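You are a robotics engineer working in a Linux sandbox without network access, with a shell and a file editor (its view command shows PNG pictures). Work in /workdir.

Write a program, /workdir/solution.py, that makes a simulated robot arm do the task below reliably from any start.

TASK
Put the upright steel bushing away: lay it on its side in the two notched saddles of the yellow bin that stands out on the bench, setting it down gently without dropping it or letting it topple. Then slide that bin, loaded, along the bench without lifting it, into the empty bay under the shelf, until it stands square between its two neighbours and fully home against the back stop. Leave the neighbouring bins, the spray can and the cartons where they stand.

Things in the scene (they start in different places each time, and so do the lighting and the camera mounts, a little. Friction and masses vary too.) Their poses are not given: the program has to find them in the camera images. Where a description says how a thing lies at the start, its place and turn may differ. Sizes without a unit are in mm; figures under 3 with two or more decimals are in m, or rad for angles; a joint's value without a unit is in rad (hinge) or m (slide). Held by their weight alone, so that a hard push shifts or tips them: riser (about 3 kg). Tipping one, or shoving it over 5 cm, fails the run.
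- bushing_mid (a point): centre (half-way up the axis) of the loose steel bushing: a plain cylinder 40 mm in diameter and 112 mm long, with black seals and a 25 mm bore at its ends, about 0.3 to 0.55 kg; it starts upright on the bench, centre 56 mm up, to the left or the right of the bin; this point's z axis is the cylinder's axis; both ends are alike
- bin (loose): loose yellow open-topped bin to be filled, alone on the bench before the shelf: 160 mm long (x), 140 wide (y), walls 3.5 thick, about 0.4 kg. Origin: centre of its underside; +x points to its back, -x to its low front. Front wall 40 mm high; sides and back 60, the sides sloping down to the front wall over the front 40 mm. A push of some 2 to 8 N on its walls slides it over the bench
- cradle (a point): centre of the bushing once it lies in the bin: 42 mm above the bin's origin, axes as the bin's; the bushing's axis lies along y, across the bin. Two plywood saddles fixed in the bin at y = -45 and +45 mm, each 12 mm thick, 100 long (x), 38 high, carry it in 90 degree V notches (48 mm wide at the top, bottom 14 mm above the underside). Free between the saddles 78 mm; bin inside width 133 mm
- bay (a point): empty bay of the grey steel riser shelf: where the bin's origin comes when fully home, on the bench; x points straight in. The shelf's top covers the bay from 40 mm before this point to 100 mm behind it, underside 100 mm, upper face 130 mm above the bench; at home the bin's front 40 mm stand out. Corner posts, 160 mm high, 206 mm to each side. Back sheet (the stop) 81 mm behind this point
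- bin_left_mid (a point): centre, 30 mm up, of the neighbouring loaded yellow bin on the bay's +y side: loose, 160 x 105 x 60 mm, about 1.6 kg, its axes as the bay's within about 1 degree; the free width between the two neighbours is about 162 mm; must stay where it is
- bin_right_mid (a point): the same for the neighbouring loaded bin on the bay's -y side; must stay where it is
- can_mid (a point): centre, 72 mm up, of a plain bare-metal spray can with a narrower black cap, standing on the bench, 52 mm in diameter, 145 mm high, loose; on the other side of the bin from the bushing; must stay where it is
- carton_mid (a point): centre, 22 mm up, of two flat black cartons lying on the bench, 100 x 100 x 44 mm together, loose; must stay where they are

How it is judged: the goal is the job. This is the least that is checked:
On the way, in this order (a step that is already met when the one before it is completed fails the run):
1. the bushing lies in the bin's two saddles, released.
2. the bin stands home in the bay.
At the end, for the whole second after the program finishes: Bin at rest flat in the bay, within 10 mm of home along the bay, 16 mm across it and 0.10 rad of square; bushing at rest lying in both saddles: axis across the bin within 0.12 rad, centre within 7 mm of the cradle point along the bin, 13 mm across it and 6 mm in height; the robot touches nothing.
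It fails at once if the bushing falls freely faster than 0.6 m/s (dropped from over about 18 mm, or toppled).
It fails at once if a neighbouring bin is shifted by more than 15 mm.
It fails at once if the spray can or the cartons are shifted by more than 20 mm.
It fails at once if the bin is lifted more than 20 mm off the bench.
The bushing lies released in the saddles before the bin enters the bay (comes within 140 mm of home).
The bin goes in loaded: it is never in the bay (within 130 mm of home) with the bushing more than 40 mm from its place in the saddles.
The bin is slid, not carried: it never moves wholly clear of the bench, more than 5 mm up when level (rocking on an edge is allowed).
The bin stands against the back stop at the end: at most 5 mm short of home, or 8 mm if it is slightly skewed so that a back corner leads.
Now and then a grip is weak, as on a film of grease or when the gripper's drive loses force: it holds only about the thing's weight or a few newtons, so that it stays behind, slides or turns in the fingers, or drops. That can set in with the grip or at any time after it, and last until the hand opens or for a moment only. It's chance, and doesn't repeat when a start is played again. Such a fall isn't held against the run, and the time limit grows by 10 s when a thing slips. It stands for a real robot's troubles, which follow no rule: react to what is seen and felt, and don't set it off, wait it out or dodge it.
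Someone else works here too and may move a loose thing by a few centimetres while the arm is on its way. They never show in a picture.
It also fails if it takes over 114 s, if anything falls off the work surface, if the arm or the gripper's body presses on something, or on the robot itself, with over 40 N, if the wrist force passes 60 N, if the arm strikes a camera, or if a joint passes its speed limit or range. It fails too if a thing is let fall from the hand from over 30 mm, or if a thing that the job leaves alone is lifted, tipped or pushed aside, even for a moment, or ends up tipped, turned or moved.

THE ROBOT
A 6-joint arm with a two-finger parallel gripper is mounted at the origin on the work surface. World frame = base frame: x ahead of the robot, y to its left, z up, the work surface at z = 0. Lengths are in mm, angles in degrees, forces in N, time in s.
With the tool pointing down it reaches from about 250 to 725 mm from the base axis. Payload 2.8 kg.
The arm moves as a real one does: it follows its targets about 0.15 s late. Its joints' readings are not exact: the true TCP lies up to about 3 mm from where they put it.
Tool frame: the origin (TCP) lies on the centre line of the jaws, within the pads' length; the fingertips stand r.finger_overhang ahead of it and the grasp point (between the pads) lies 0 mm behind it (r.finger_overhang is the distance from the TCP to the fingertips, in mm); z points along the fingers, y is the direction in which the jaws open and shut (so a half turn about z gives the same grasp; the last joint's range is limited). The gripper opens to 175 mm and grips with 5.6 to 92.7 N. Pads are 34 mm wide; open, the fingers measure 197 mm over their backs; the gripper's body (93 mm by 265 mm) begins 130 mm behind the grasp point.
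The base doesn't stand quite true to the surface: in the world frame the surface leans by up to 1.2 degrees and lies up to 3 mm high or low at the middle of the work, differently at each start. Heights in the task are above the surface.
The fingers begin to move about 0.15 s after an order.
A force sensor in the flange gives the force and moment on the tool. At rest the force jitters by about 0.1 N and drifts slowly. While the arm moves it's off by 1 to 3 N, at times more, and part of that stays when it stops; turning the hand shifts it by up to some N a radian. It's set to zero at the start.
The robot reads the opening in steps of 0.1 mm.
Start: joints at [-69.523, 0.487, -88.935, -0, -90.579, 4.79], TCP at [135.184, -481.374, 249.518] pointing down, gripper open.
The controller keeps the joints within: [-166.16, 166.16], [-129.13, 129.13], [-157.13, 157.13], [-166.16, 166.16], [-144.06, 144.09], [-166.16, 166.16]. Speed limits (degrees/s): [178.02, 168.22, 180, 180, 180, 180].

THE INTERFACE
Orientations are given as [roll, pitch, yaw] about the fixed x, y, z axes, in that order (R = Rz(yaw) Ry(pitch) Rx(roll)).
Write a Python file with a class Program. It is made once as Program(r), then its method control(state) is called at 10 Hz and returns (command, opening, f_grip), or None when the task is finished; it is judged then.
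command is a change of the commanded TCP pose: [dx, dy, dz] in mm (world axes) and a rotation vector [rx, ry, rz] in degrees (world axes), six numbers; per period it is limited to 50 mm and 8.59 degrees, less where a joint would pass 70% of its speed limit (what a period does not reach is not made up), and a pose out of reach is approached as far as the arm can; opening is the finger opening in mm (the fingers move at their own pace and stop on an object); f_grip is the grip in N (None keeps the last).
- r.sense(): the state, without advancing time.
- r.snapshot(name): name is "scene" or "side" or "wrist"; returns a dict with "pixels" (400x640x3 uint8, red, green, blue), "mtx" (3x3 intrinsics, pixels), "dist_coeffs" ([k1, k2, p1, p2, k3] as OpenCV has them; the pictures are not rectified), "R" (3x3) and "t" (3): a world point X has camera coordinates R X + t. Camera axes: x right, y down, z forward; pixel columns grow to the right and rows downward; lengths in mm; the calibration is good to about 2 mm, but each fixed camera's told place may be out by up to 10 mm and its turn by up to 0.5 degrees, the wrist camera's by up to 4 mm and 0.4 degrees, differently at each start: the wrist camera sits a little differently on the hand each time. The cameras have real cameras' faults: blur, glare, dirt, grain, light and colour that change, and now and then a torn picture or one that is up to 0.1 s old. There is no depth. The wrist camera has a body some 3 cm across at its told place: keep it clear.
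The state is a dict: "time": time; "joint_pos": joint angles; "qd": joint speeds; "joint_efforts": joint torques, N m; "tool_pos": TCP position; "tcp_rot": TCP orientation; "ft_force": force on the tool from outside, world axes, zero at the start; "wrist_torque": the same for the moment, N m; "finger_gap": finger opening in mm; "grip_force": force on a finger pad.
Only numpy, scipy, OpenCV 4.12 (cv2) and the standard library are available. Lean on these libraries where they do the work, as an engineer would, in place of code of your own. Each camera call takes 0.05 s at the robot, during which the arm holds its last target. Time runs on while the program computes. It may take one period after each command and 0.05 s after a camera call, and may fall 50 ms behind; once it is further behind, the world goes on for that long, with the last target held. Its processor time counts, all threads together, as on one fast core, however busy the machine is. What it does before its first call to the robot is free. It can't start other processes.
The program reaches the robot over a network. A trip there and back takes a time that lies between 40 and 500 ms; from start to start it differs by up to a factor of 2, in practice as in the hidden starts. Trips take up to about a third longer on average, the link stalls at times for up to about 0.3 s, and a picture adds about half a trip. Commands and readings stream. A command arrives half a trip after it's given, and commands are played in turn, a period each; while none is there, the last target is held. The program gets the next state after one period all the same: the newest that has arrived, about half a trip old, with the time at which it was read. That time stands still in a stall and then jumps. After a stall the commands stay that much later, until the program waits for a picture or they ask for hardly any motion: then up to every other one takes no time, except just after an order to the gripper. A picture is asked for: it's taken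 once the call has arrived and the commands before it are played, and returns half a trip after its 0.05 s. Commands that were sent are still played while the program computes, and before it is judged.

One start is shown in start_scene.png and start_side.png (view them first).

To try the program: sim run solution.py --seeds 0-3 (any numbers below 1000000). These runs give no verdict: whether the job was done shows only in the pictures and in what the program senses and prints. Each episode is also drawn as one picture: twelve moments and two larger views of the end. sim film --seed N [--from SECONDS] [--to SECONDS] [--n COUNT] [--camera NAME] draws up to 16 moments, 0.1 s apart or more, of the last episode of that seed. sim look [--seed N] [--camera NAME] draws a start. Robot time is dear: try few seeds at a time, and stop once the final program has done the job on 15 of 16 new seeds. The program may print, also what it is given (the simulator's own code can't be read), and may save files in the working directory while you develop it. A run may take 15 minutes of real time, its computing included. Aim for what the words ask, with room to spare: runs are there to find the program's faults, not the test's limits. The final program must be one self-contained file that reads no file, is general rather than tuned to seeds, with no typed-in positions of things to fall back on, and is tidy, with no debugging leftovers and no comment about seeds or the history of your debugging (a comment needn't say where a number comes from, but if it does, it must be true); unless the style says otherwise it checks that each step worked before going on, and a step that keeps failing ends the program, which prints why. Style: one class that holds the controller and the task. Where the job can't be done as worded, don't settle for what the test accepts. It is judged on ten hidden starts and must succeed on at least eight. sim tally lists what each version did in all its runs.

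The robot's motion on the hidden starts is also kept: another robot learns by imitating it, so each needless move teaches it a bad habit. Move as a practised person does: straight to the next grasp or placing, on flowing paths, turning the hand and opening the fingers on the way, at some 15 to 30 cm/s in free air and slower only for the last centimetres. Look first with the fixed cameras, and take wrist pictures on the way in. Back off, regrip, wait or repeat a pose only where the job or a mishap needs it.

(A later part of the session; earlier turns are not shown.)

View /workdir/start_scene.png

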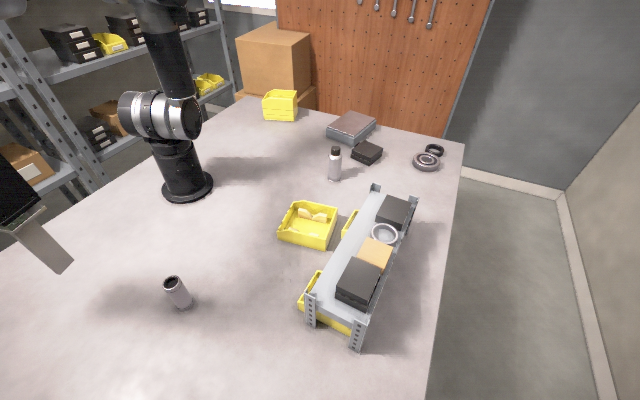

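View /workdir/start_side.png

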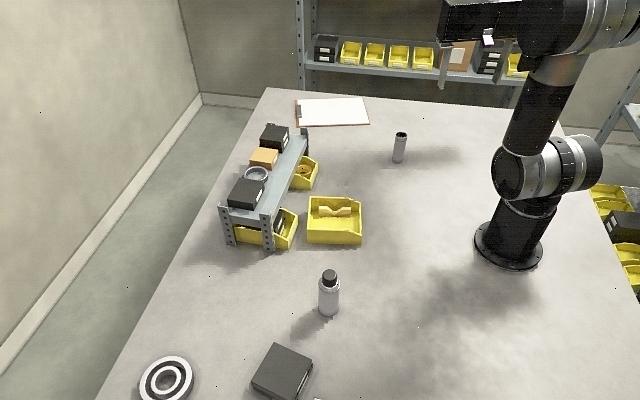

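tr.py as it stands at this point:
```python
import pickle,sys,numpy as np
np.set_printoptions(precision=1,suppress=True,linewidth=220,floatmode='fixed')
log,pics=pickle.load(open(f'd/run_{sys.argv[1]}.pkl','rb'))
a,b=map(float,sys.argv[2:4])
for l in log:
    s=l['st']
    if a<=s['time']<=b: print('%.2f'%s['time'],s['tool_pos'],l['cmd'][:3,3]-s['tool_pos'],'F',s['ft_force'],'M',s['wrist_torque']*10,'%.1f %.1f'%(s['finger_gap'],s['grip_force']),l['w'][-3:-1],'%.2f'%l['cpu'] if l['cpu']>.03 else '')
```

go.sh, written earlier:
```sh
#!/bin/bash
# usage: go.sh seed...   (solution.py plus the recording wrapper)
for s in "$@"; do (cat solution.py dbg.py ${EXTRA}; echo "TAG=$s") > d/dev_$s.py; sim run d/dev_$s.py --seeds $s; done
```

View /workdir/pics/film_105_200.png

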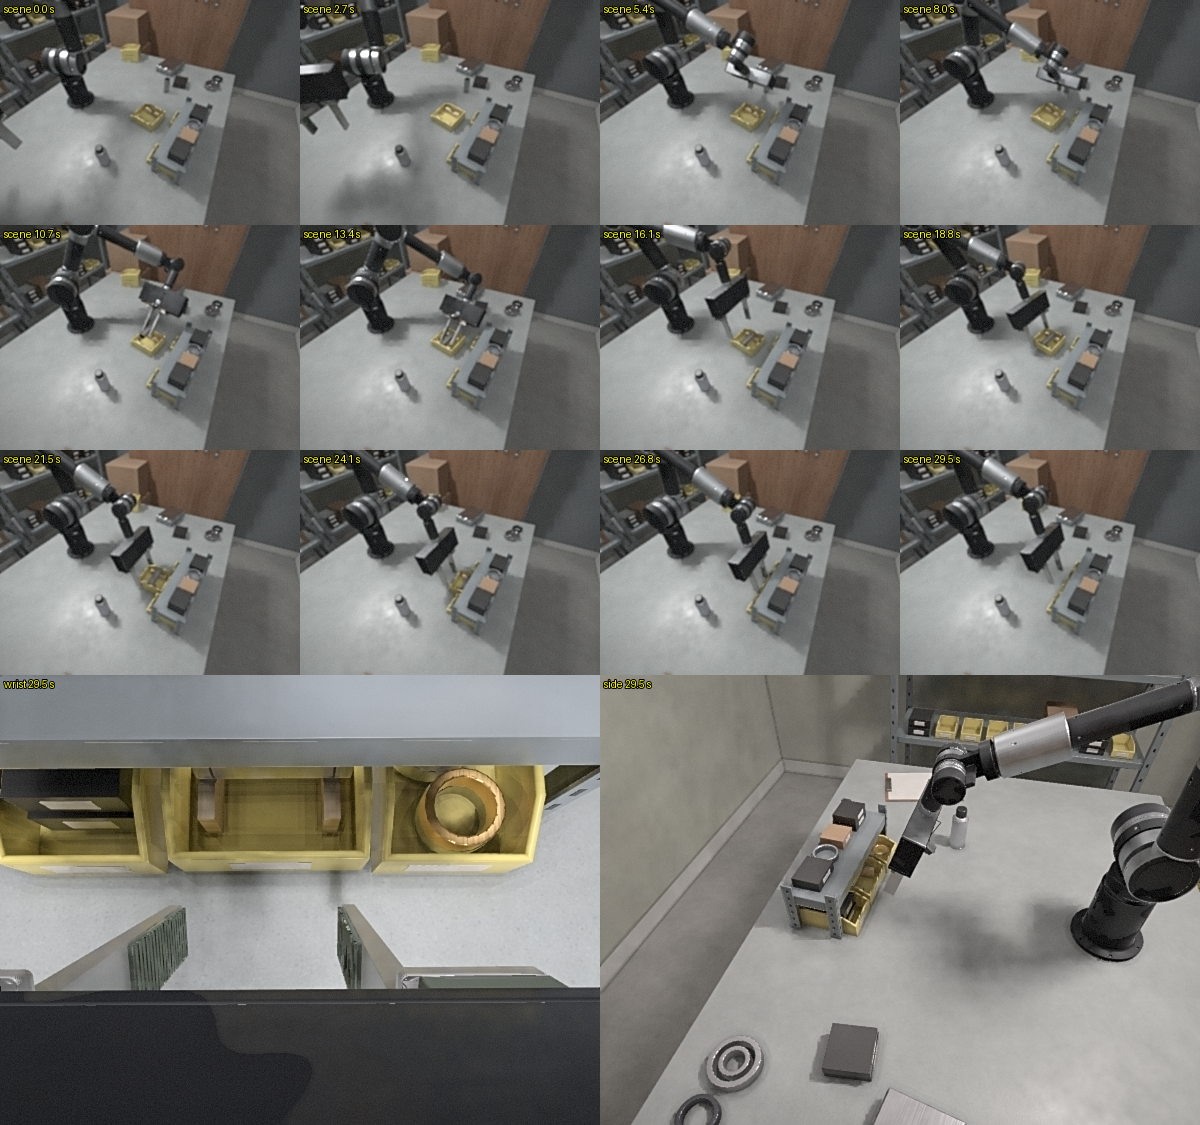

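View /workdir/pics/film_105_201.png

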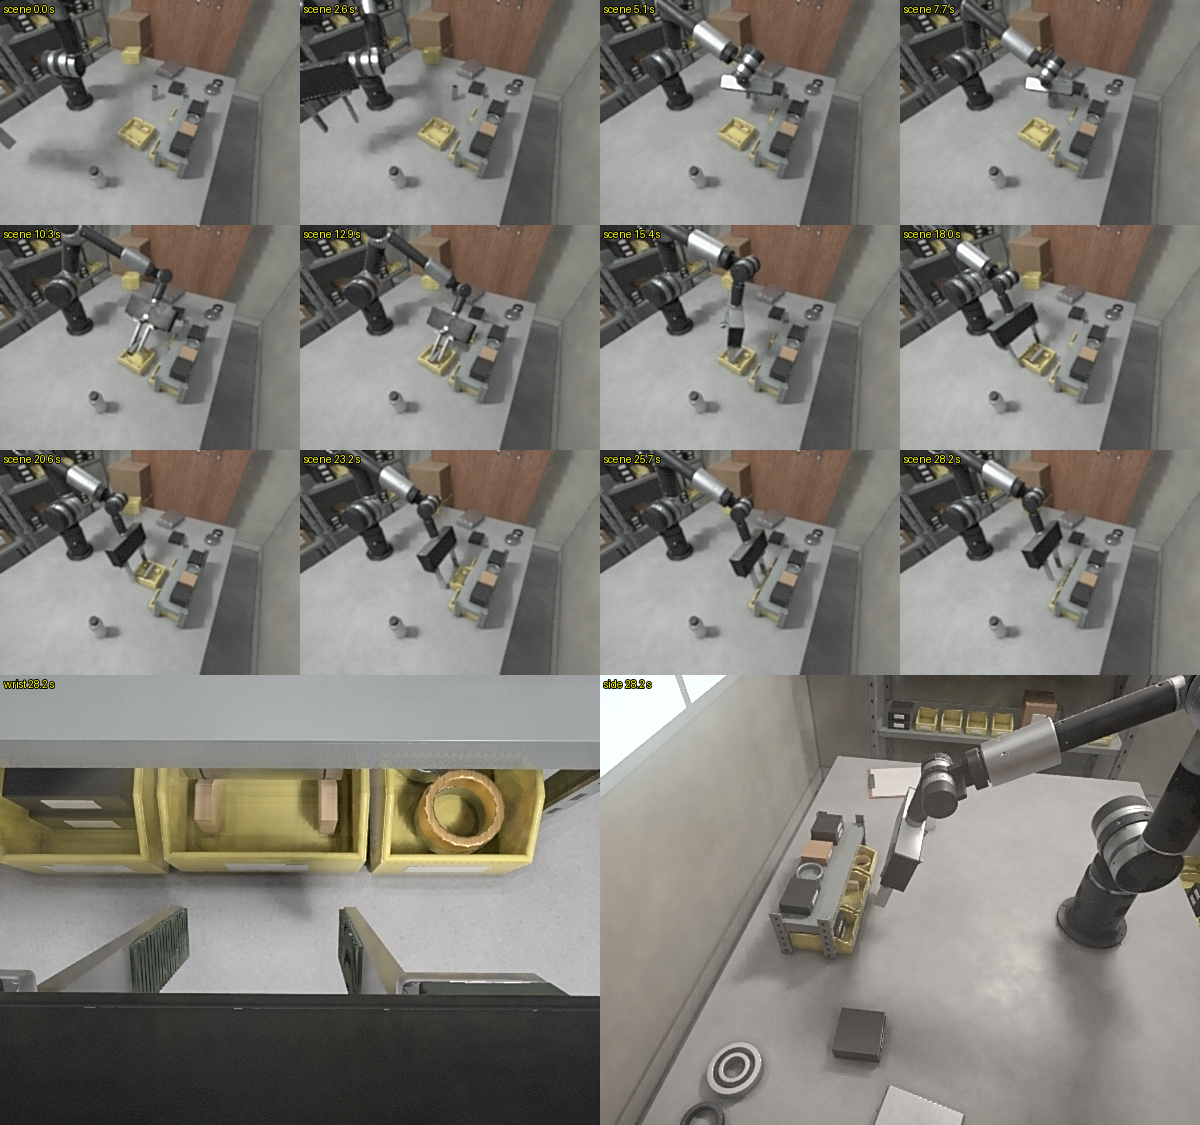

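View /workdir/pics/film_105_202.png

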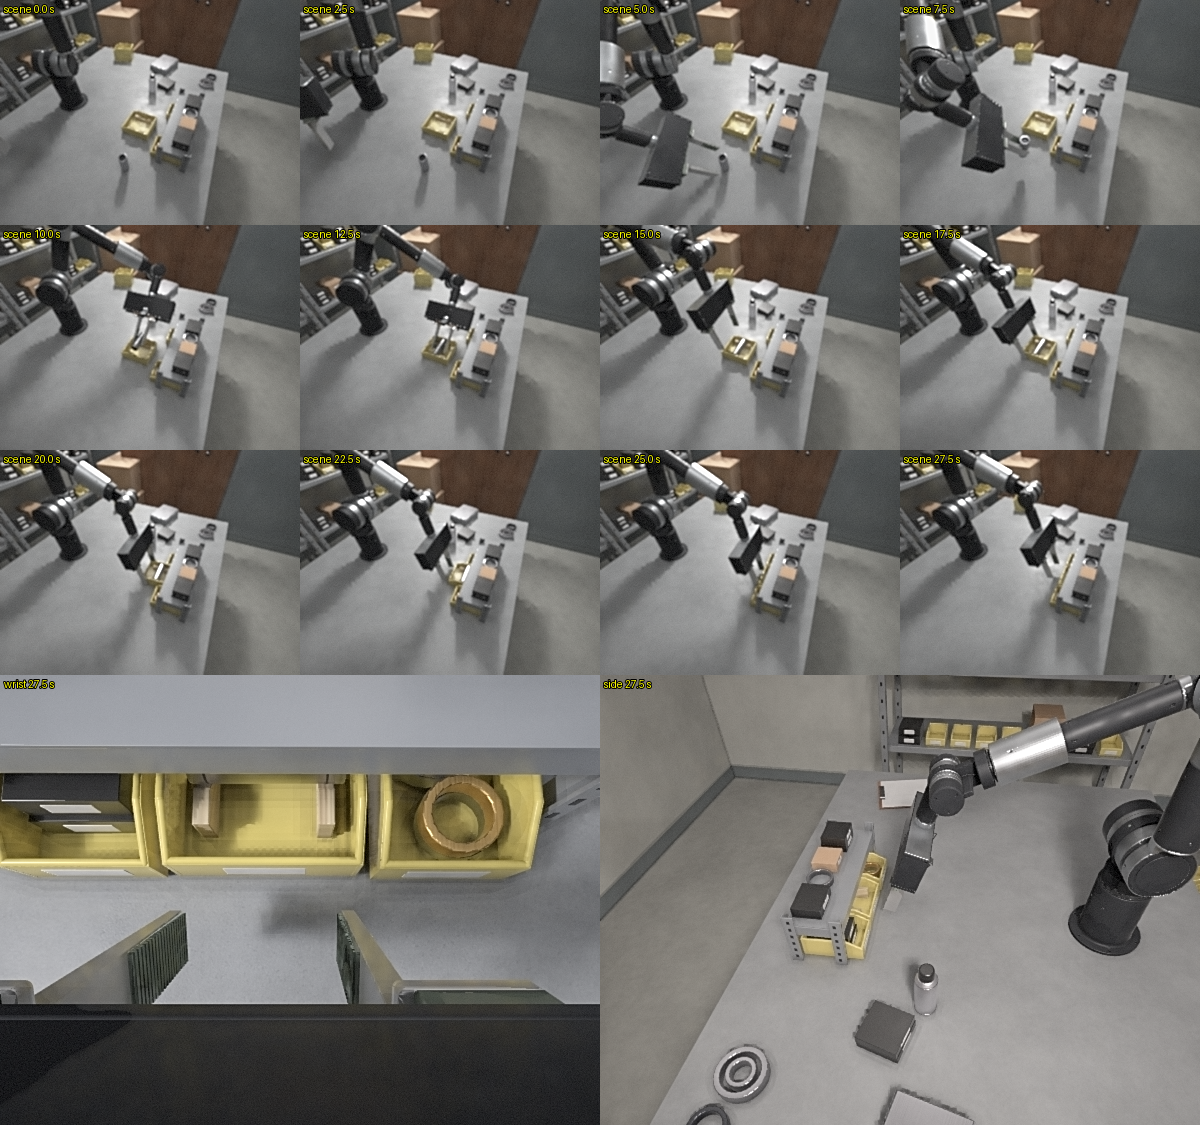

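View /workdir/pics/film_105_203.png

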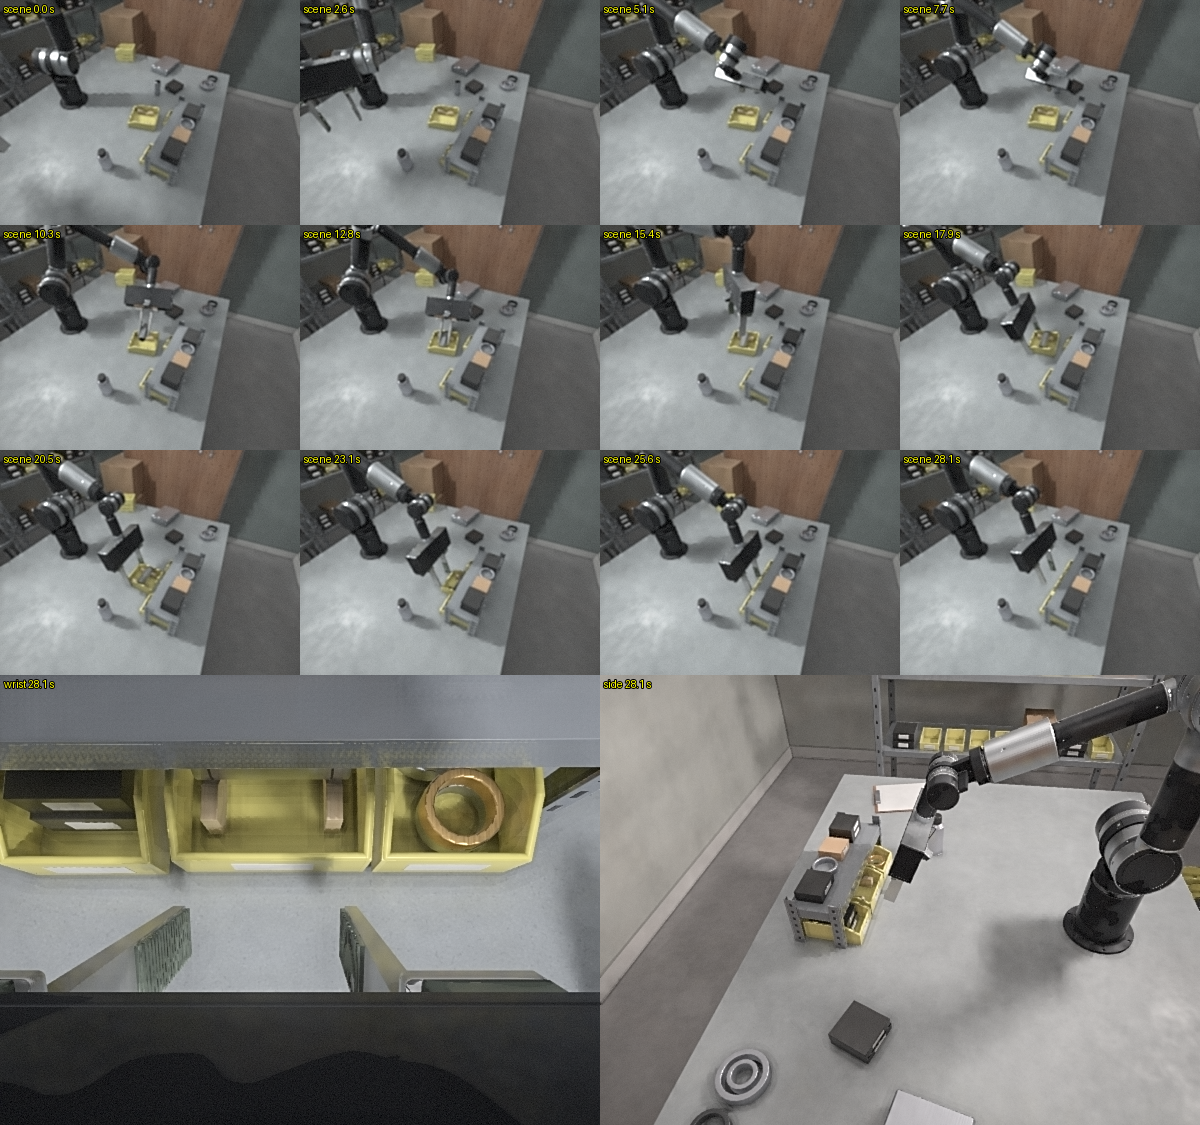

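```bash
cd /workdir && sim run solution.py --seeds 204-207
```

```text
seed 204: ran (30.04 s, 1.55 s of it while the program computed)
  peaks (forces smoothed over 0.04 s; joint_speed as a share of its limit): {'wrist_N': 20.62, 'joint_speed': 0.4}
  printed:
    Done: the loaded bin stands home in its bay.
seed 205: ran (30.04 s, 1.43 s of it while the program computed)
  peaks (forces smoothed over 0.04 s; joint_speed as a share of its limit): {'wrist_N': 16.15, 'joint_speed': 0.39}; upsets: ['bushing was moved 21 mm at 5.0 s']
  printed:
    Done: the loaded bin stands home in its bay.
seed 206: ran (28.59 s, 1.43 s of it while the program computed)
  peaks (forces smoothed over 0.04 s; joint_speed as a share of its limit): {'wrist_N': 20.91, 'joint_speed': 0.41}; upsets: ['bushing was moved 22 mm at 4.7 s']
  printed:
    Done: the loaded bin stands home in its bay.
seed 207: ran (28.78 s, 1.35 s of it while the program computed)
  peaks (forces smoothed over 0.04 s; joint_speed as a share of its limit): {'wrist_N': 13.59, 'joint_speed': 0.4}; upsets: ['bushing was moved 16 mm at 4.5 s']
  printed:
    Done: the loaded bin stands home in its bay.
seed 204 drawn, picture: /workdir/pics/film_109_204.png
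seed 205 drawn, picture: /workdir/pics/film_109_205.png
seed 206 drawn, picture: /workdir/pics/film_109_206.png
seed 207 drawn, picture: /workdir/pics/film_109_207.png
4 run
```

```bash
cd /workdir && cat > mont.py <<'E'
import sys,glob,cv2,numpy as np
rows=[]
for s in sys.argv[1:]:
    im=cv2.imread(sorted(glob.glob(f'pics/film_*_{s}.png'))[-1])
    tiles=[im[0:225,0:300],im[225:450,600:900],im[450:675,0:300],im[450:675,900:1200],cv2.resize(im[720:945,0:600],(600,225))]
    r=np.hstack(tiles); cv2.putText(r,s,(1210,22),0,.7,(0,0,255),2); rows.append(r)
cv2.imwrite('pics/m.png',np.vstack(rows))
E
python3 mont.py 204 205 206 207
```

View /workdir/pics/m.png

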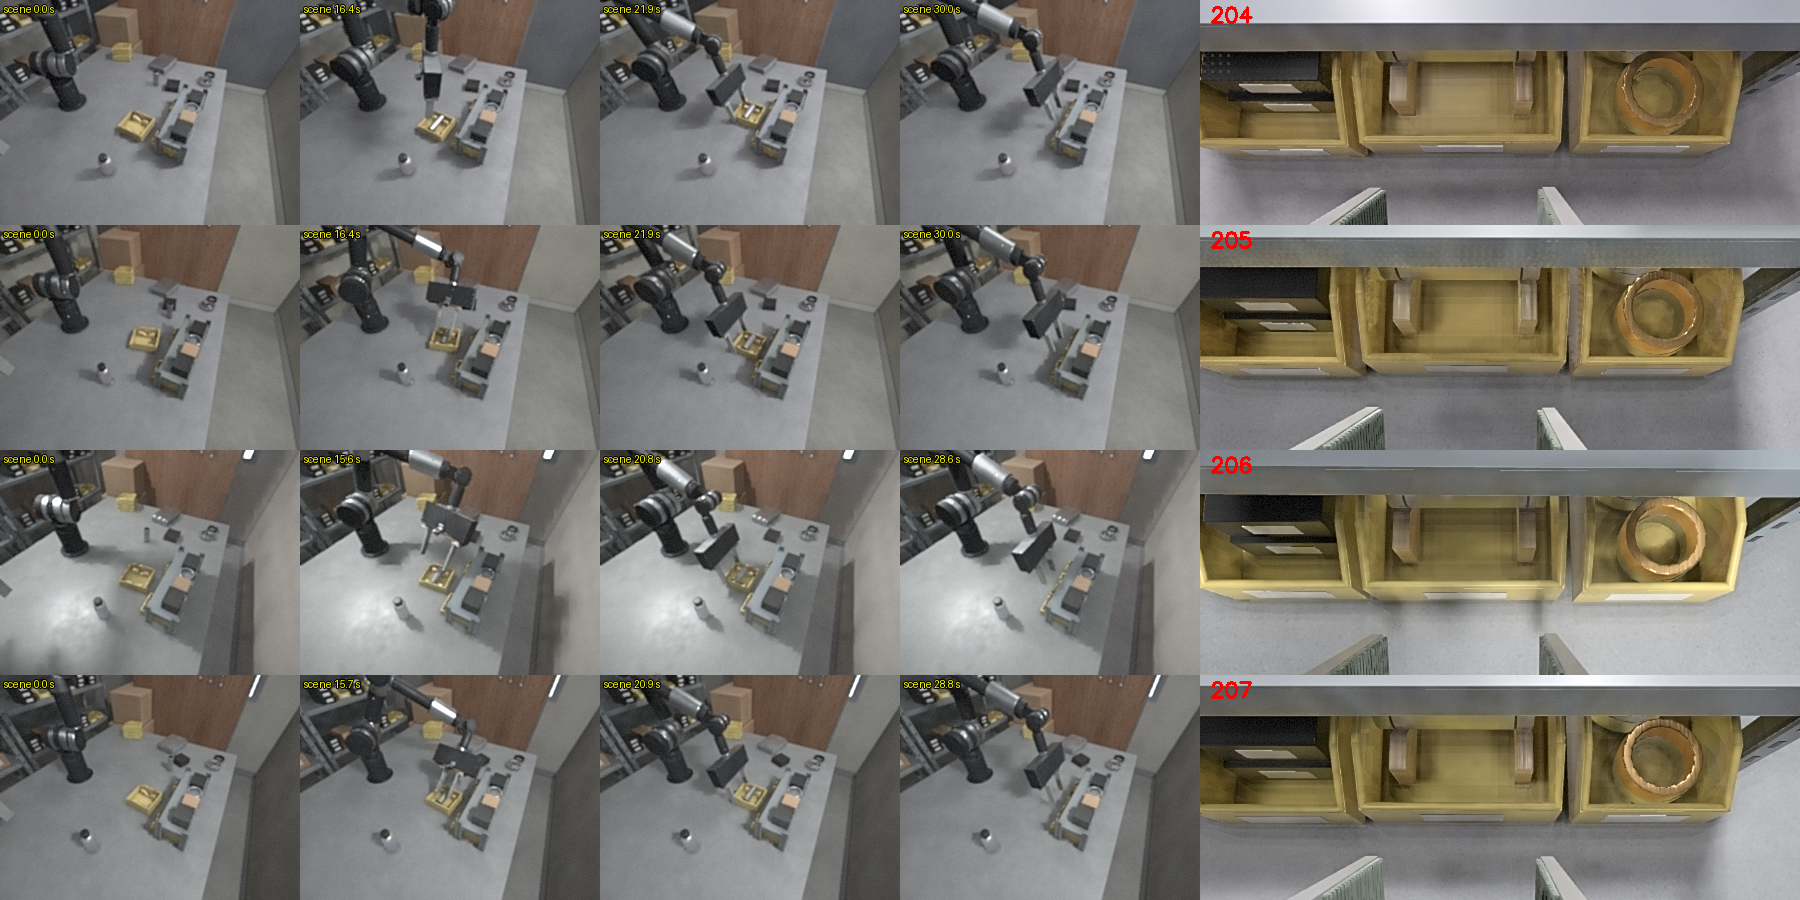

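```bash
cd /workdir && sim run solution.py --seeds 208-211 && python3 mont.py 208 209 210 211
```

View /workdir/pics/m.png

```text
seed 208: ran (28.47 s, 1.48 s of it while the program computed)
  peaks (forces smoothed over 0.04 s; joint_speed as a share of its limit): {'wrist_N': 18.34, 'joint_speed': 0.44}
  printed:
    Done: the loaded bin stands home in its bay.
seed 209: ran (38.53 s, 2.23 s of it while the program computed)
  peaks (forces smoothed over 0.04 s; joint_speed as a share of its limit): {'wrist_N': 14.51, 'joint_speed': 0.52}
  printed:
    22.5 s: the bin stayed behind, between the fingers; trying again
    Done: the loaded bin stands home in its bay.
seed 210: ran (26.85 s, 1.21 s of it while the program computed)
  peaks (forces smoothed over 0.04 s; joint_speed as a share of its limit): {'wrist_N': 18.14, 'joint_speed': 0.54}; upsets: ['bushing was moved 23 mm at 2.9 s']
  printed:
    Done: the loaded bin stands home in its bay.
seed 211: ran (30.48 s, 1.55 s of it while the program computed)
  peaks (forces smoothed over 0.04 s; joint_speed as a share of its limit): {'wrist_N': 14.75, 'joint_speed': 0.47}; upsets: ['bushing was moved 22 mm at 5.5 s']
  printed:
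    Done: the loaded bin stands home in its bay.
seed 208 drawn, picture: /workdir/pics/film_113_208.png
seed 209 drawn, picture: /workdir/pics/film_113_209.png
seed 210 drawn, picture: /workdir/pics/film_113_210.png
seed 211 drawn, picture: /workdir/pics/film_113_211.png
4 run
```

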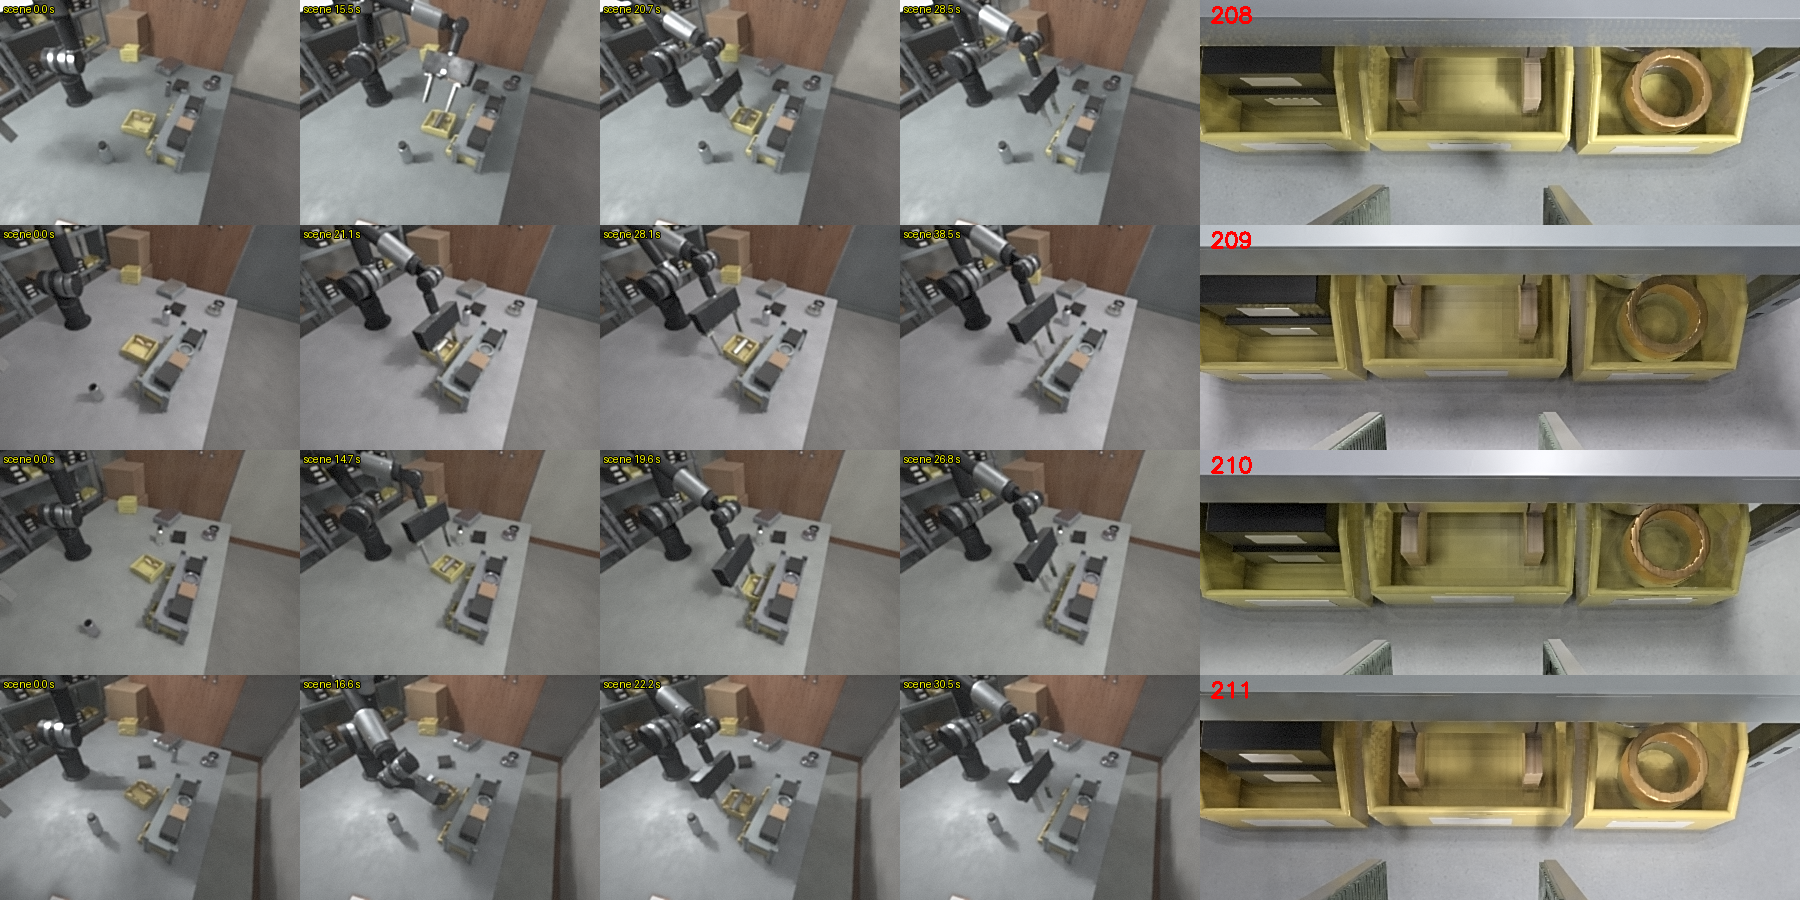

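```bash
cd /workdir && sim film --seed 209 --from 16.5 --to 24 --n 16 --camera wrist
```

```text
picture: /workdir/pics/part_0_209.png
```

View /workdir/pics/part_0_209.png

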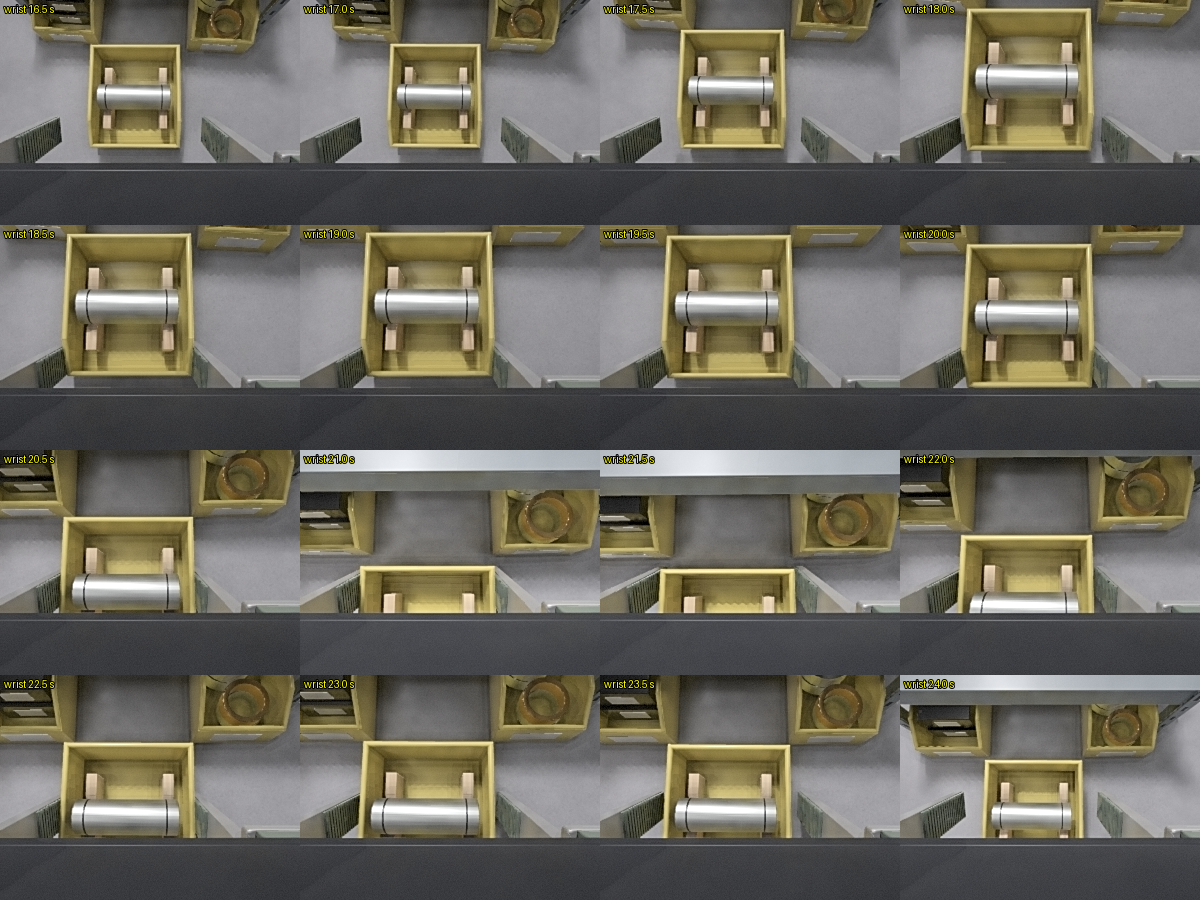

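```bash
cd /workdir && ./go.sh 209; cat fz.py; python3 tr.py 209 17.5 23
```

```text
seed 209: ran (27.84 s, 1.35 s of it while the program computed)
  peaks (forces smoothed over 0.04 s; joint_speed as a share of its limit): {'wrist_N': 17.26, 'joint_speed': 0.52}
  printed:
      look 3.8 True bin 0.36 bushing 0.88 bin [-190.1    3.7    4.7] bu bench [ -24.1 -339.    56.     0.   -90. ]
      look 9.3 True bin 0.74 bushing 0.78 bin [-184.6    2.3    4. ] bu hand [  1.2  -0.    4.9  -0.  -45.6]
      touch True 5.9 past brink t=12.7
      look 16.5 True bin 0.88 bushing 0.86 bin [-184.3    3.     3.8] bu bin [-0.2  0.8 41.9 90.   0. ]
      look 19.1 True bin 0.87 bushing 0.84 bin [-180.7   -0.2    0.3] bu bin [-0.4  0.8 41.8 90.   0. ]
      touch True 4.8 past brink t=25.5
    Done: the loaded bin stands home in its bay.
seed 209 drawn, picture: /workdir/pics/film_114_209.png
1 run
import pickle,sys,numpy as np
for s in sys.argv[1:]:
    log,pics=pickle.load(open(f'd/run_{s}.pkl','rb'))
    idx=[i for i,l in enumerate(log) if 'slide' in ' '.join(l['w'])]
    f0=log[idx[0]-3]['st']['ft_force']
    F=np.array([l['st']['ft_force']-f0 for l in log[idx[0]+4:idx[-1]+5]])
    print(s,'Fz',' '.join('%d'%round(v) for v in F[::2,2]),'| Fxy',' '.join('%d'%round(v) for v in np.linalg.norm(F[::2,:2],axis=1)))
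17.51 [447.9 -20.1  68.3] [ -0.3   0.1 -37.6] F [-0.7 -1.2  0.1] M [0.2 6.0 0.2] 174.9 0.0 ['start_bin_in:977', 'move:728'] 
17.60 [447.7 -20.2  57.1] [ -0.1   0.2 -26.8] F [-1.6 -1.1 -0.0] M [0.2 6.1 0.1] 174.9 0.0 ['start_bin_in:977', 'move:728'] 
17.73 [447.4 -20.2  43.5] [  0.2   0.2 -13.2] F [-2.0 -1.7 -0.4] M [0.2 6.1 0.4] 174.9 0.0 ['close:796', 'wait:742'] 
17.82 [447.1 -20.2  36.2] [ 0.5  0.2 -5.9] F [-1.8 -1.7 -1.2] M [0.3 6.3 0.2] 174.9 0.0 ['close:796', 'wait:742'] 
17.92 [447.2 -20.2  32.2] [ 0.4  0.2 -1.9] F [-1.7 -1.6 -0.9] M [0.4 6.1 0.2] 174.9 0.0 ['close:796', 'wait:742'] 
18.02 [447.7 -20.2  31.3] [-0.1  0.2 -1.0] F [-1.5 -1.5  0.1] M [0.5 6.0 0.3] 174.9 0.0 ['close:796', 'wait:742'] 
18.12 [448.0 -20.2  31.4] [-0.4  0.2 -1.1] F [-1.5 -1.7  0.0] M [0.4 5.8 0.2] 168.0 0.0 ['close:796', 'wait:742'] 
18.22 [448.0 -20.2  31.4] [-0.4  0.2 -1.1] F [-1.4 -1.6  0.0] M [0.3 5.9 0.3] 147.5 0.0 ['close:796', 'wait:742'] 
18.32 [448.0 -20.1  31.3] [ 0.2  0.2 -0.1] F [-2.2 -0.2  1.3] M [6.8 6.5 2.6] 140.0 16.0 ['persist:826', 'start_bin_in:982'] 
18.43 [448.0 -20.1  31.3] [ 1.7  0.4 -0.2] F [-2.0 -0.2  1.4] M [6.9 6.5 2.7] 140.0 16.0 ['persist:826', 'start_bin_in:982'] 
18.52 [448.0 -20.1  31.3] [ 3.3  0.6 -0.2] F [-4.3  0.2  7.2] M [8.2 7.8 3.0] 140.0 16.0 ['persist:826', 'start_bin_in:982'] 
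18.62 [448.0 -20.2  31.3] [ 3.8  0.7 -0.3] F [-1.9  1.6  3.7] M [5.5 3.9 5.1] 140.0 16.0 ['persist:826', 'start_bin_in:982'] 
18.70 [448.1 -20.6  31.3] [ 3.8  1.0 -0.3] F [-1.8  1.0  4.5] M [4.2 3.0 4.8] 140.0 16.0 ['start_bin_in:984', 'look:1088'] 
18.82 [448.9 -20.8  31.3] [ 3.9  1.2 -0.3] F [-3.8  0.8 11.9] M [7.1 1.5 5.2] 140.0 16.0 ['persist:826', 'start_bin_in:994'] 0.18
19.44 [451.7 -20.0  31.2] [ 4.7  0.3 -0.3] F [-3.6  2.0 11.2] M [7.1 1.8 5.3] 140.0 16.0 ['persist:826', 'start_bin_in:994'] 
19.52 [451.7 -20.0  31.2] [12.0 -0.3 -0.4] F [-3.5  2.4 11.2] M [7.0 1.8 5.4] 140.0 16.0 ['persist:826', 'start_bin_in:994'] 
19.63 [451.7 -20.1  31.2] [22.4 -1.2 -0.5] F [-5.6  1.8 13.4] M [6.7 4.9 4.6] 140.0 16.0 ['persist:826', 'start_bin_in:994'] 
19.71 [452.0 -20.1  31.2] [34.4 -2.3 -0.7] F [-8.1  0.3 15.5] M [5.3 9.1 1.8] 140.0 16.0 ['persist:826', 'start_bin_in:994'] 
19.83 [454.9 -20.0  31.2] [44.5 -3.6 -0.8] F [-7.7 -1.5 13.5] M [ 5.1  8.4 -0.7] 140.0 16.0 ['persist:826', 'start_bin_in:994'] 
19.93 [460.9 -19.5  31.1] [51.5 -5.4 -0.9] F [-6.9 -0.8 11.8] M [ 5.3  9.3 -0.1] 140.0 16.0 ['persist:826', 'start_bin_in:994'] 
20.03 [470.2 -19.8  30.9] [55.1 -6.4 -1.0] F [-7.3 -0.4 11.2] M [10.9  8.6  2.0] 140.0 16.0 ['persist:826', 'start_bin_in:994'] 
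20.14 [482.5 -21.1  30.6] [55.8 -6.3 -0.9] F [-6.6 -0.3 11.5] M [14.1  7.9  2.9] 140.0 16.0 ['persist:826', 'start_bin_in:994'] 
20.23 [493.5 -22.5  30.4] [57.7 -6.1 -0.9] F [-6.7 -1.0 11.6] M [15.8  7.6  3.4] 140.0 16.0 ['persist:826', 'start_bin_in:994'] 
20.32 [504.1 -23.6  30.3] [58.9 -6.2 -0.9] F [-6.3 -0.2 11.1] M [15.2  7.7  3.2] 140.0 16.0 ['persist:826', 'start_bin_in:994'] 
20.44 [520.2 -25.1  30.0] [50.9 -5.5 -0.7] F [-6.6 -0.5 10.3] M [15.3  7.5  3.3] 140.0 16.0 ['persist:826', 'start_bin_in:994'] 
20.52 [531.0 -26.1  29.8] [43.6 -4.8 -0.6] F [-6.6 -0.5 10.8] M [15.3  7.9  3.3] 140.0 16.0 ['persist:826', 'start_bin_in:994'] 
20.64 [546.0 -27.5  29.6] [29.2 -3.5 -0.3] F [-6.7 -0.4 11.0] M [15.2  7.2  3.3] 140.0 16.0 ['persist:826', 'start_bin_in:994'] 
20.73 [556.1 -28.5  29.4] [19.1 -2.5 -0.2] F [-6.5 -0.5 11.8] M [15.6  6.3  3.5] 140.0 16.0 ['let_go:802', 'wait:742'] 
20.84 [567.1 -29.5  29.1] [ 8.1 -1.4  0.1] F [-6.0 -0.3 14.1] M [15.2  4.8  3.2] 140.0 16.0 ['let_go:802', 'wait:742'] 
20.94 [572.2 -30.0  29.0] [ 3.0 -1.0  0.2] F [-6.1 -0.5 13.7] M [15.4  5.7  3.0] 140.0 16.0 ['let_go:802', 'wait:742'] 
21.02 [573.8 -30.2  29.0] [ 1.4 -0.8  0.2] F [-6.4 -0.5 12.2] M [14.6  6.8  2.9] 140.0 16.0 ['let_go:802', 'wait:742'] 
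21.12 [574.0 -30.2  28.7] [-0.5 -0.6  0.5] F [-1.7 -1.0 -1.1] M [0.7 6.1 0.4] 144.0 0.0 ['start_bin_in:998', 'move:728'] 
21.22 [573.8 -30.5  28.3] [-6.2  0.1  0.9] F [-2.1 -0.9 -1.0] M [0.4 6.5 0.4] 154.1 0.0 ['start_bin_in:998', 'move:728'] 
21.33 [574.0 -30.8  28.4] [-16.7   1.2   0.6] F [-1.8 -1.0 -0.5] M [0.6 5.9 0.3] 155.8 0.0 ['start_bin_in:998', 'move:728'] 
21.43 [574.4 -31.1  28.8] [-29.1   2.5   0.2] F [-1.3 -1.1 -0.1] M [0.5 5.5 0.3] 156.0 0.0 ['start_bin_in:998', 'move:728'] 
21.52 [574.4 -31.2  28.9] [-40.3   3.5  -0.0] F [-0.5 -1.1 -0.5] M [0.7 4.9 0.3] 156.0 0.0 ['start_bin_in:998', 'move:728'] 
21.64 [569.7 -31.4  29.0] [-43.9   4.4  -0.1] F [-0.3 -1.3 -0.5] M [0.7 5.0 0.0] 156.0 0.0 ['start_bin_in:998', 'move:728'] 
21.73 [561.1 -31.8  28.8] [-39.3   5.1   0.0] F [-0.5 -1.6 -0.5] M [ 0.4  5.6 -0.0] 156.0 0.0 ['start_bin_in:998', 'move:728'] 
21.84 [549.0 -30.9  29.3] [-28.1   4.3  -0.5] F [-0.4 -1.5 -0.5] M [ 0.5  6.1 -0.0] 156.0 0.0 ['start_bin_in:998', 'move:728'] 
21.94 [538.3 -29.6  29.8] [-17.4   3.0  -1.0] F [-1.1 -1.5  0.0] M [ 0.7  6.5 -0.1] 156.0 0.0 ['start_bin_in:1000', 'wait:742'] 
22.03 [530.3 -28.4  30.1] [-9.5  1.7 -1.3] F [-1.7 -1.6 -0.3] M [ 0.6  6.8 -0.1] 156.0 0.0 ['start_bin_in:1000', 'wait:742'] 
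22.12 [525.7 -27.4  30.3] [-4.9  0.8 -1.5] F [-1.7 -1.7 -0.5] M [0.7 6.8 0.1] 156.0 0.0 ['start_bin_in:1000', 'wait:742'] 
22.24 [522.9 -26.9  30.2] [-2.0  0.3 -1.4] F [-0.8 -1.4 -0.1] M [ 0.7  6.3 -0.1] 156.0 0.0 ['start_bin_in:1000', 'wait:742'] 
22.31 [522.4 -26.8  29.9] [-1.5  0.2 -1.1] F [-0.7 -1.3 -0.6] M [ 0.6  5.9 -0.3] 155.0 0.0 ['start_bin_in:1000', 'wait:742'] 
22.43 [521.6 -26.9  29.5] [ 0.0  0.2 -0.7] F [-0.7 -1.7 -0.1] M [ 0.6  6.0 -0.2] 130.6 0.0 ['touch:764', 'move:728'] 
22.53 [521.3 -26.9  29.4] [ 3.3 -0.1 -0.6] F [-0.8 -1.2 -0.2] M [ 0.7  5.9 -0.2] 105.8 0.0 ['touch:764', 'move:728'] 
22.63 [521.1 -26.9  29.2] [ 9.1 -0.6 -0.5] F [-0.7 -1.1  0.1] M [ 0.8  5.9 -0.0] 96.3 0.0 ['touch:764', 'move:728'] 
22.74 [521.0 -26.9  29.2] [16.5 -1.3 -0.6] F [-0.6 -1.3 -0.1] M [0.8 6.0 0.0] 95.1 0.0 ['touch:764', 'move:728'] 
22.84 [521.0 -26.9  29.2] [24.9 -2.1 -0.7] F [-0.7 -0.9 -0.1] M [ 0.6  6.2 -0.1] 95.0 0.0 ['touch:764', 'move:728'] 
22.93 [522.5 -26.8  29.5] [32.2 -3.1 -1.2] F [-2.3 -1.1 -0.2] M [0.6 6.6 0.2] 95.0 0.0 ['touch:764', 'move:728']
```

```bash
cd /workdir && sim run solution.py --seeds 212-215 && python3 mont.py 212 213 214 215
```

View /workdir/pics/m.png

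```text
seed 212: ran (28.01 s, 1.42 s of it while the program computed)
  peaks (forces smoothed over 0.04 s; joint_speed as a share of its limit): {'wrist_N': 11.93, 'joint_speed': 0.4}
  printed:
    Done: the loaded bin stands home in its bay.
seed 213: ran (27.95 s, 1.34 s of it while the program computed)
  peaks (forces smoothed over 0.04 s; joint_speed as a share of its limit): {'wrist_N': 13.43, 'joint_speed': 0.4}
  printed:
    Done: the loaded bin stands home in its bay.
seed 214: ran (26.23 s, 1.29 s of it while the program computed)
  peaks (forces smoothed over 0.04 s; joint_speed as a share of its limit): {'wrist_N': 29.43, 'joint_speed': 0.47}; upsets: ['bushing was moved 24 mm at 3.3 s']
  printed:
    Done: the loaded bin stands home in its bay.
seed 215: ran (26.9 s, 1.36 s of it while the program computed)
  peaks (forces smoothed over 0.04 s; joint_speed as a share of its limit): {'wrist_N': 19.28, 'joint_speed': 0.53}; upsets: ['bushing was moved 25 mm at 3.0 s']
  printed:
    Done: the loaded bin stands home in its bay.
seed 212 drawn, picture: /workdir/pics/film_118_212.png
seed 213 drawn, picture: /workdir/pics/film_118_213.png
seed 214 drawn, picture: /workdir/pics/film_118_214.png
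seed 215 drawn, picture: /workdir/pics/film_118_215.png
4 run
```

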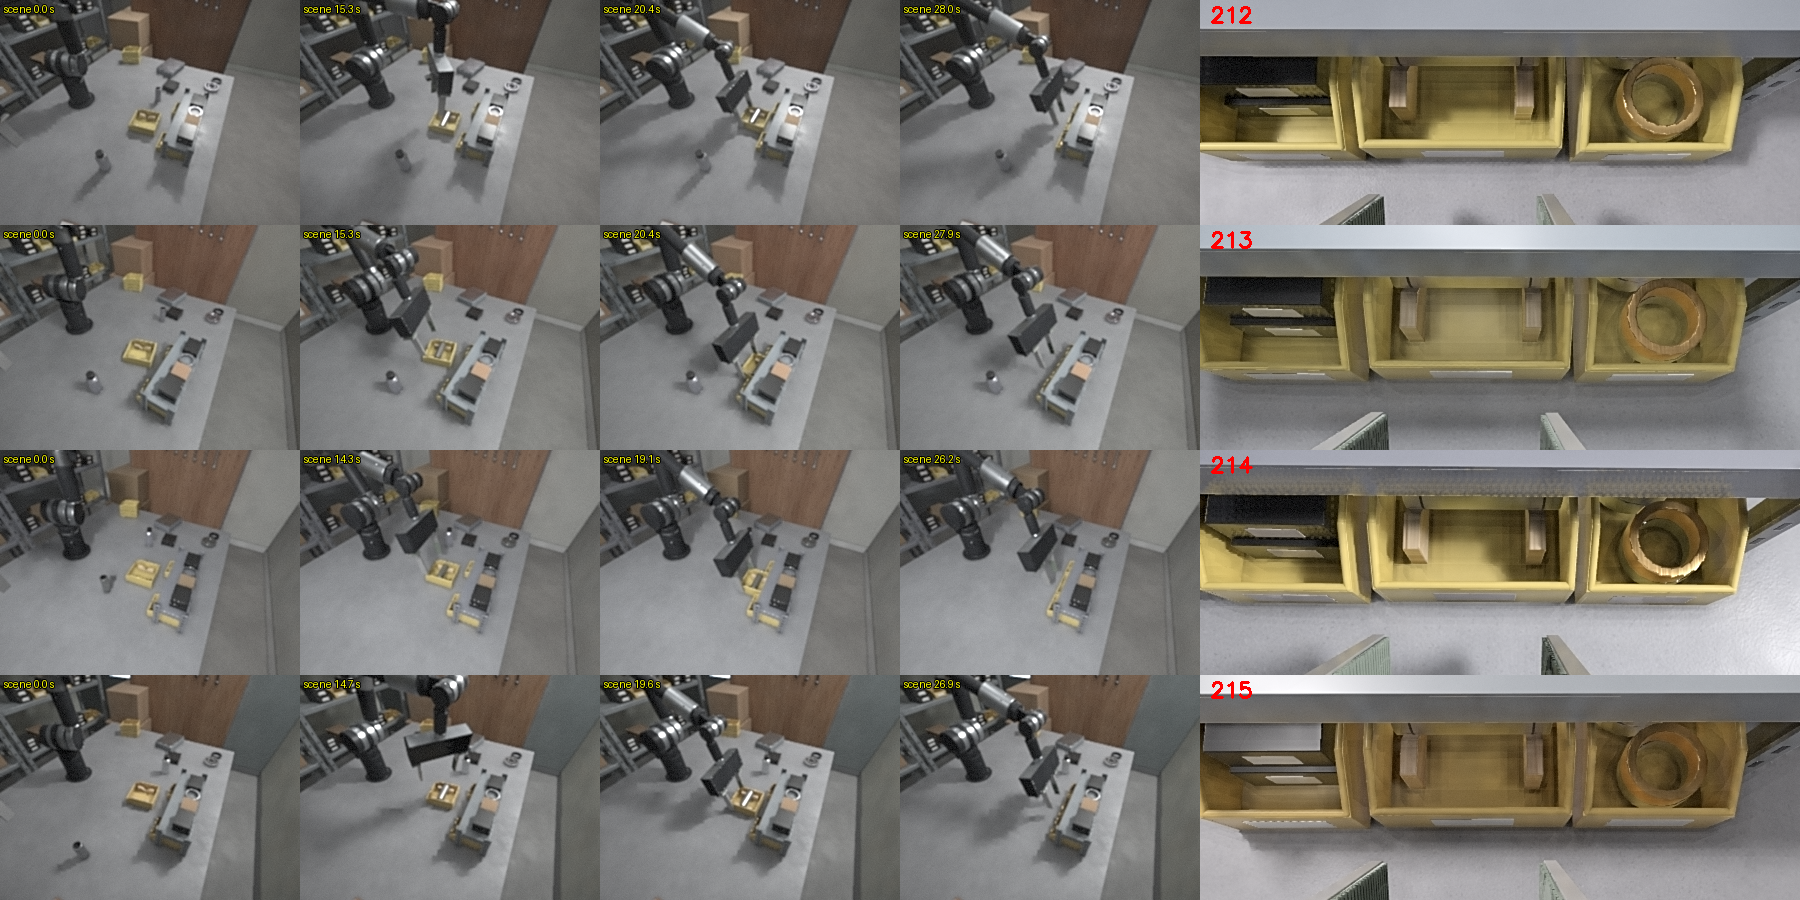

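```bash
cd /workdir && sim film --seed 214 --from 9.5 --to 26 --n 16 --camera wrist; sim tally | tail -25; md5sum solution.py; awk 'length>120' solution.py | wc -l; grep -nE "seed|open\(|debug|pickle" solution.py
```

```text
picture: /workdir/pics/part_1_214.png
versions 1-42: 91 runs
version 43, d/dev_102.py: 1 runs, on seeds 102; peak wrist force 16 N, highest fall 0 mm, largest shift of a thing to be left alone 0 mm
version 44, d/dev_120.py: 1 runs, on seeds 120; peak wrist force 13 N, highest fall 0 mm, largest shift of a thing to be left alone 0 mm
version 45, d/dev_126.py: 1 runs, on seeds 126; peak wrist force 12 N, highest fall 0 mm, largest shift of a thing to be left alone 0 mm
version 46, d/dev_128.py: 1 runs, on seeds 128; peak wrist force 15 N, highest fall 0 mm, largest shift of a thing to be left alone 0 mm
version 47, d/dev_116.py: 1 runs, on seeds 116; peak wrist force 15 N, highest fall 0 mm, largest shift of a thing to be left alone 0 mm
version 48, d/dev_106.py: 1 runs, on seeds 106; peak wrist force 16 N, highest fall 60 mm, largest shift of a thing to be left alone 0 mm
version 49, d/dev_20.py: 1 runs, on seeds 20; peak wrist force 17 N, highest fall 0 mm, largest shift of a thing to be left alone 0 mm
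version 50, d/dev_9.py: 1 runs, on seeds 9; peak wrist force 16 N, highest fall 0 mm, largest shift of a thing to be left alone 0 mm
version 51, d/dev_0.py: 1 runs, on seeds 0; peak wrist force 44 N, highest fall 26 mm, largest shift of a thing to be left alone 0 mm
version 52, d/dev_0.py: 1 runs, on seeds 0; peak wrist force 16 N, highest fall 30 mm, largest shift of a thing to be left alone 0 mm
version 53, solution.py as it stands: 16 runs, on seeds 200-215; peak wrist force 29 N, highest fall 0 mm, largest shift of a thing to be left alone 0 mm
version 54, d/dev_209.py: 1 runs, on seeds 209; peak wrist force 17 N, highest fall 0 mm, largest shift of a thing to be left alone 0 mm
0a52b1200029fba4b67774bb72285a30  solution.py
0
```

View /workdir/pics/part_1_214.png

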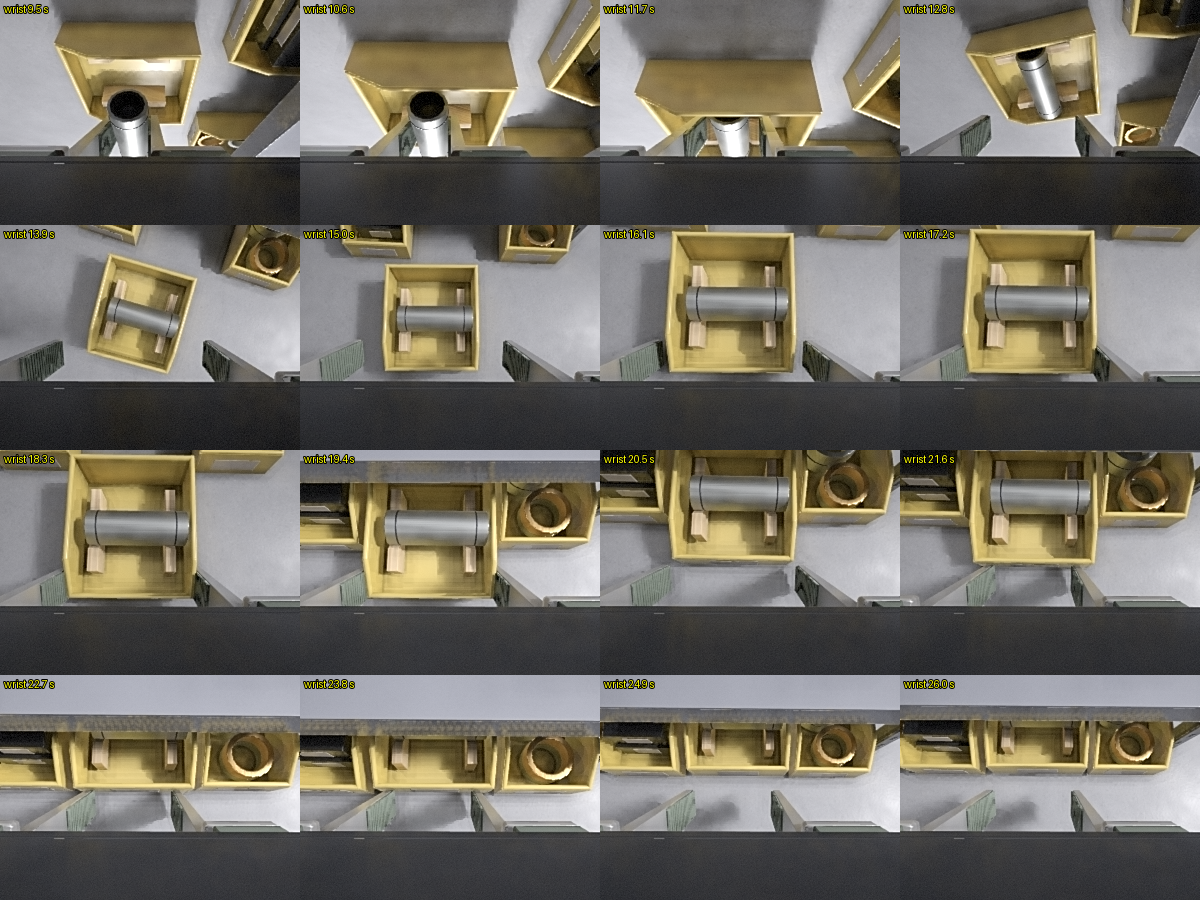

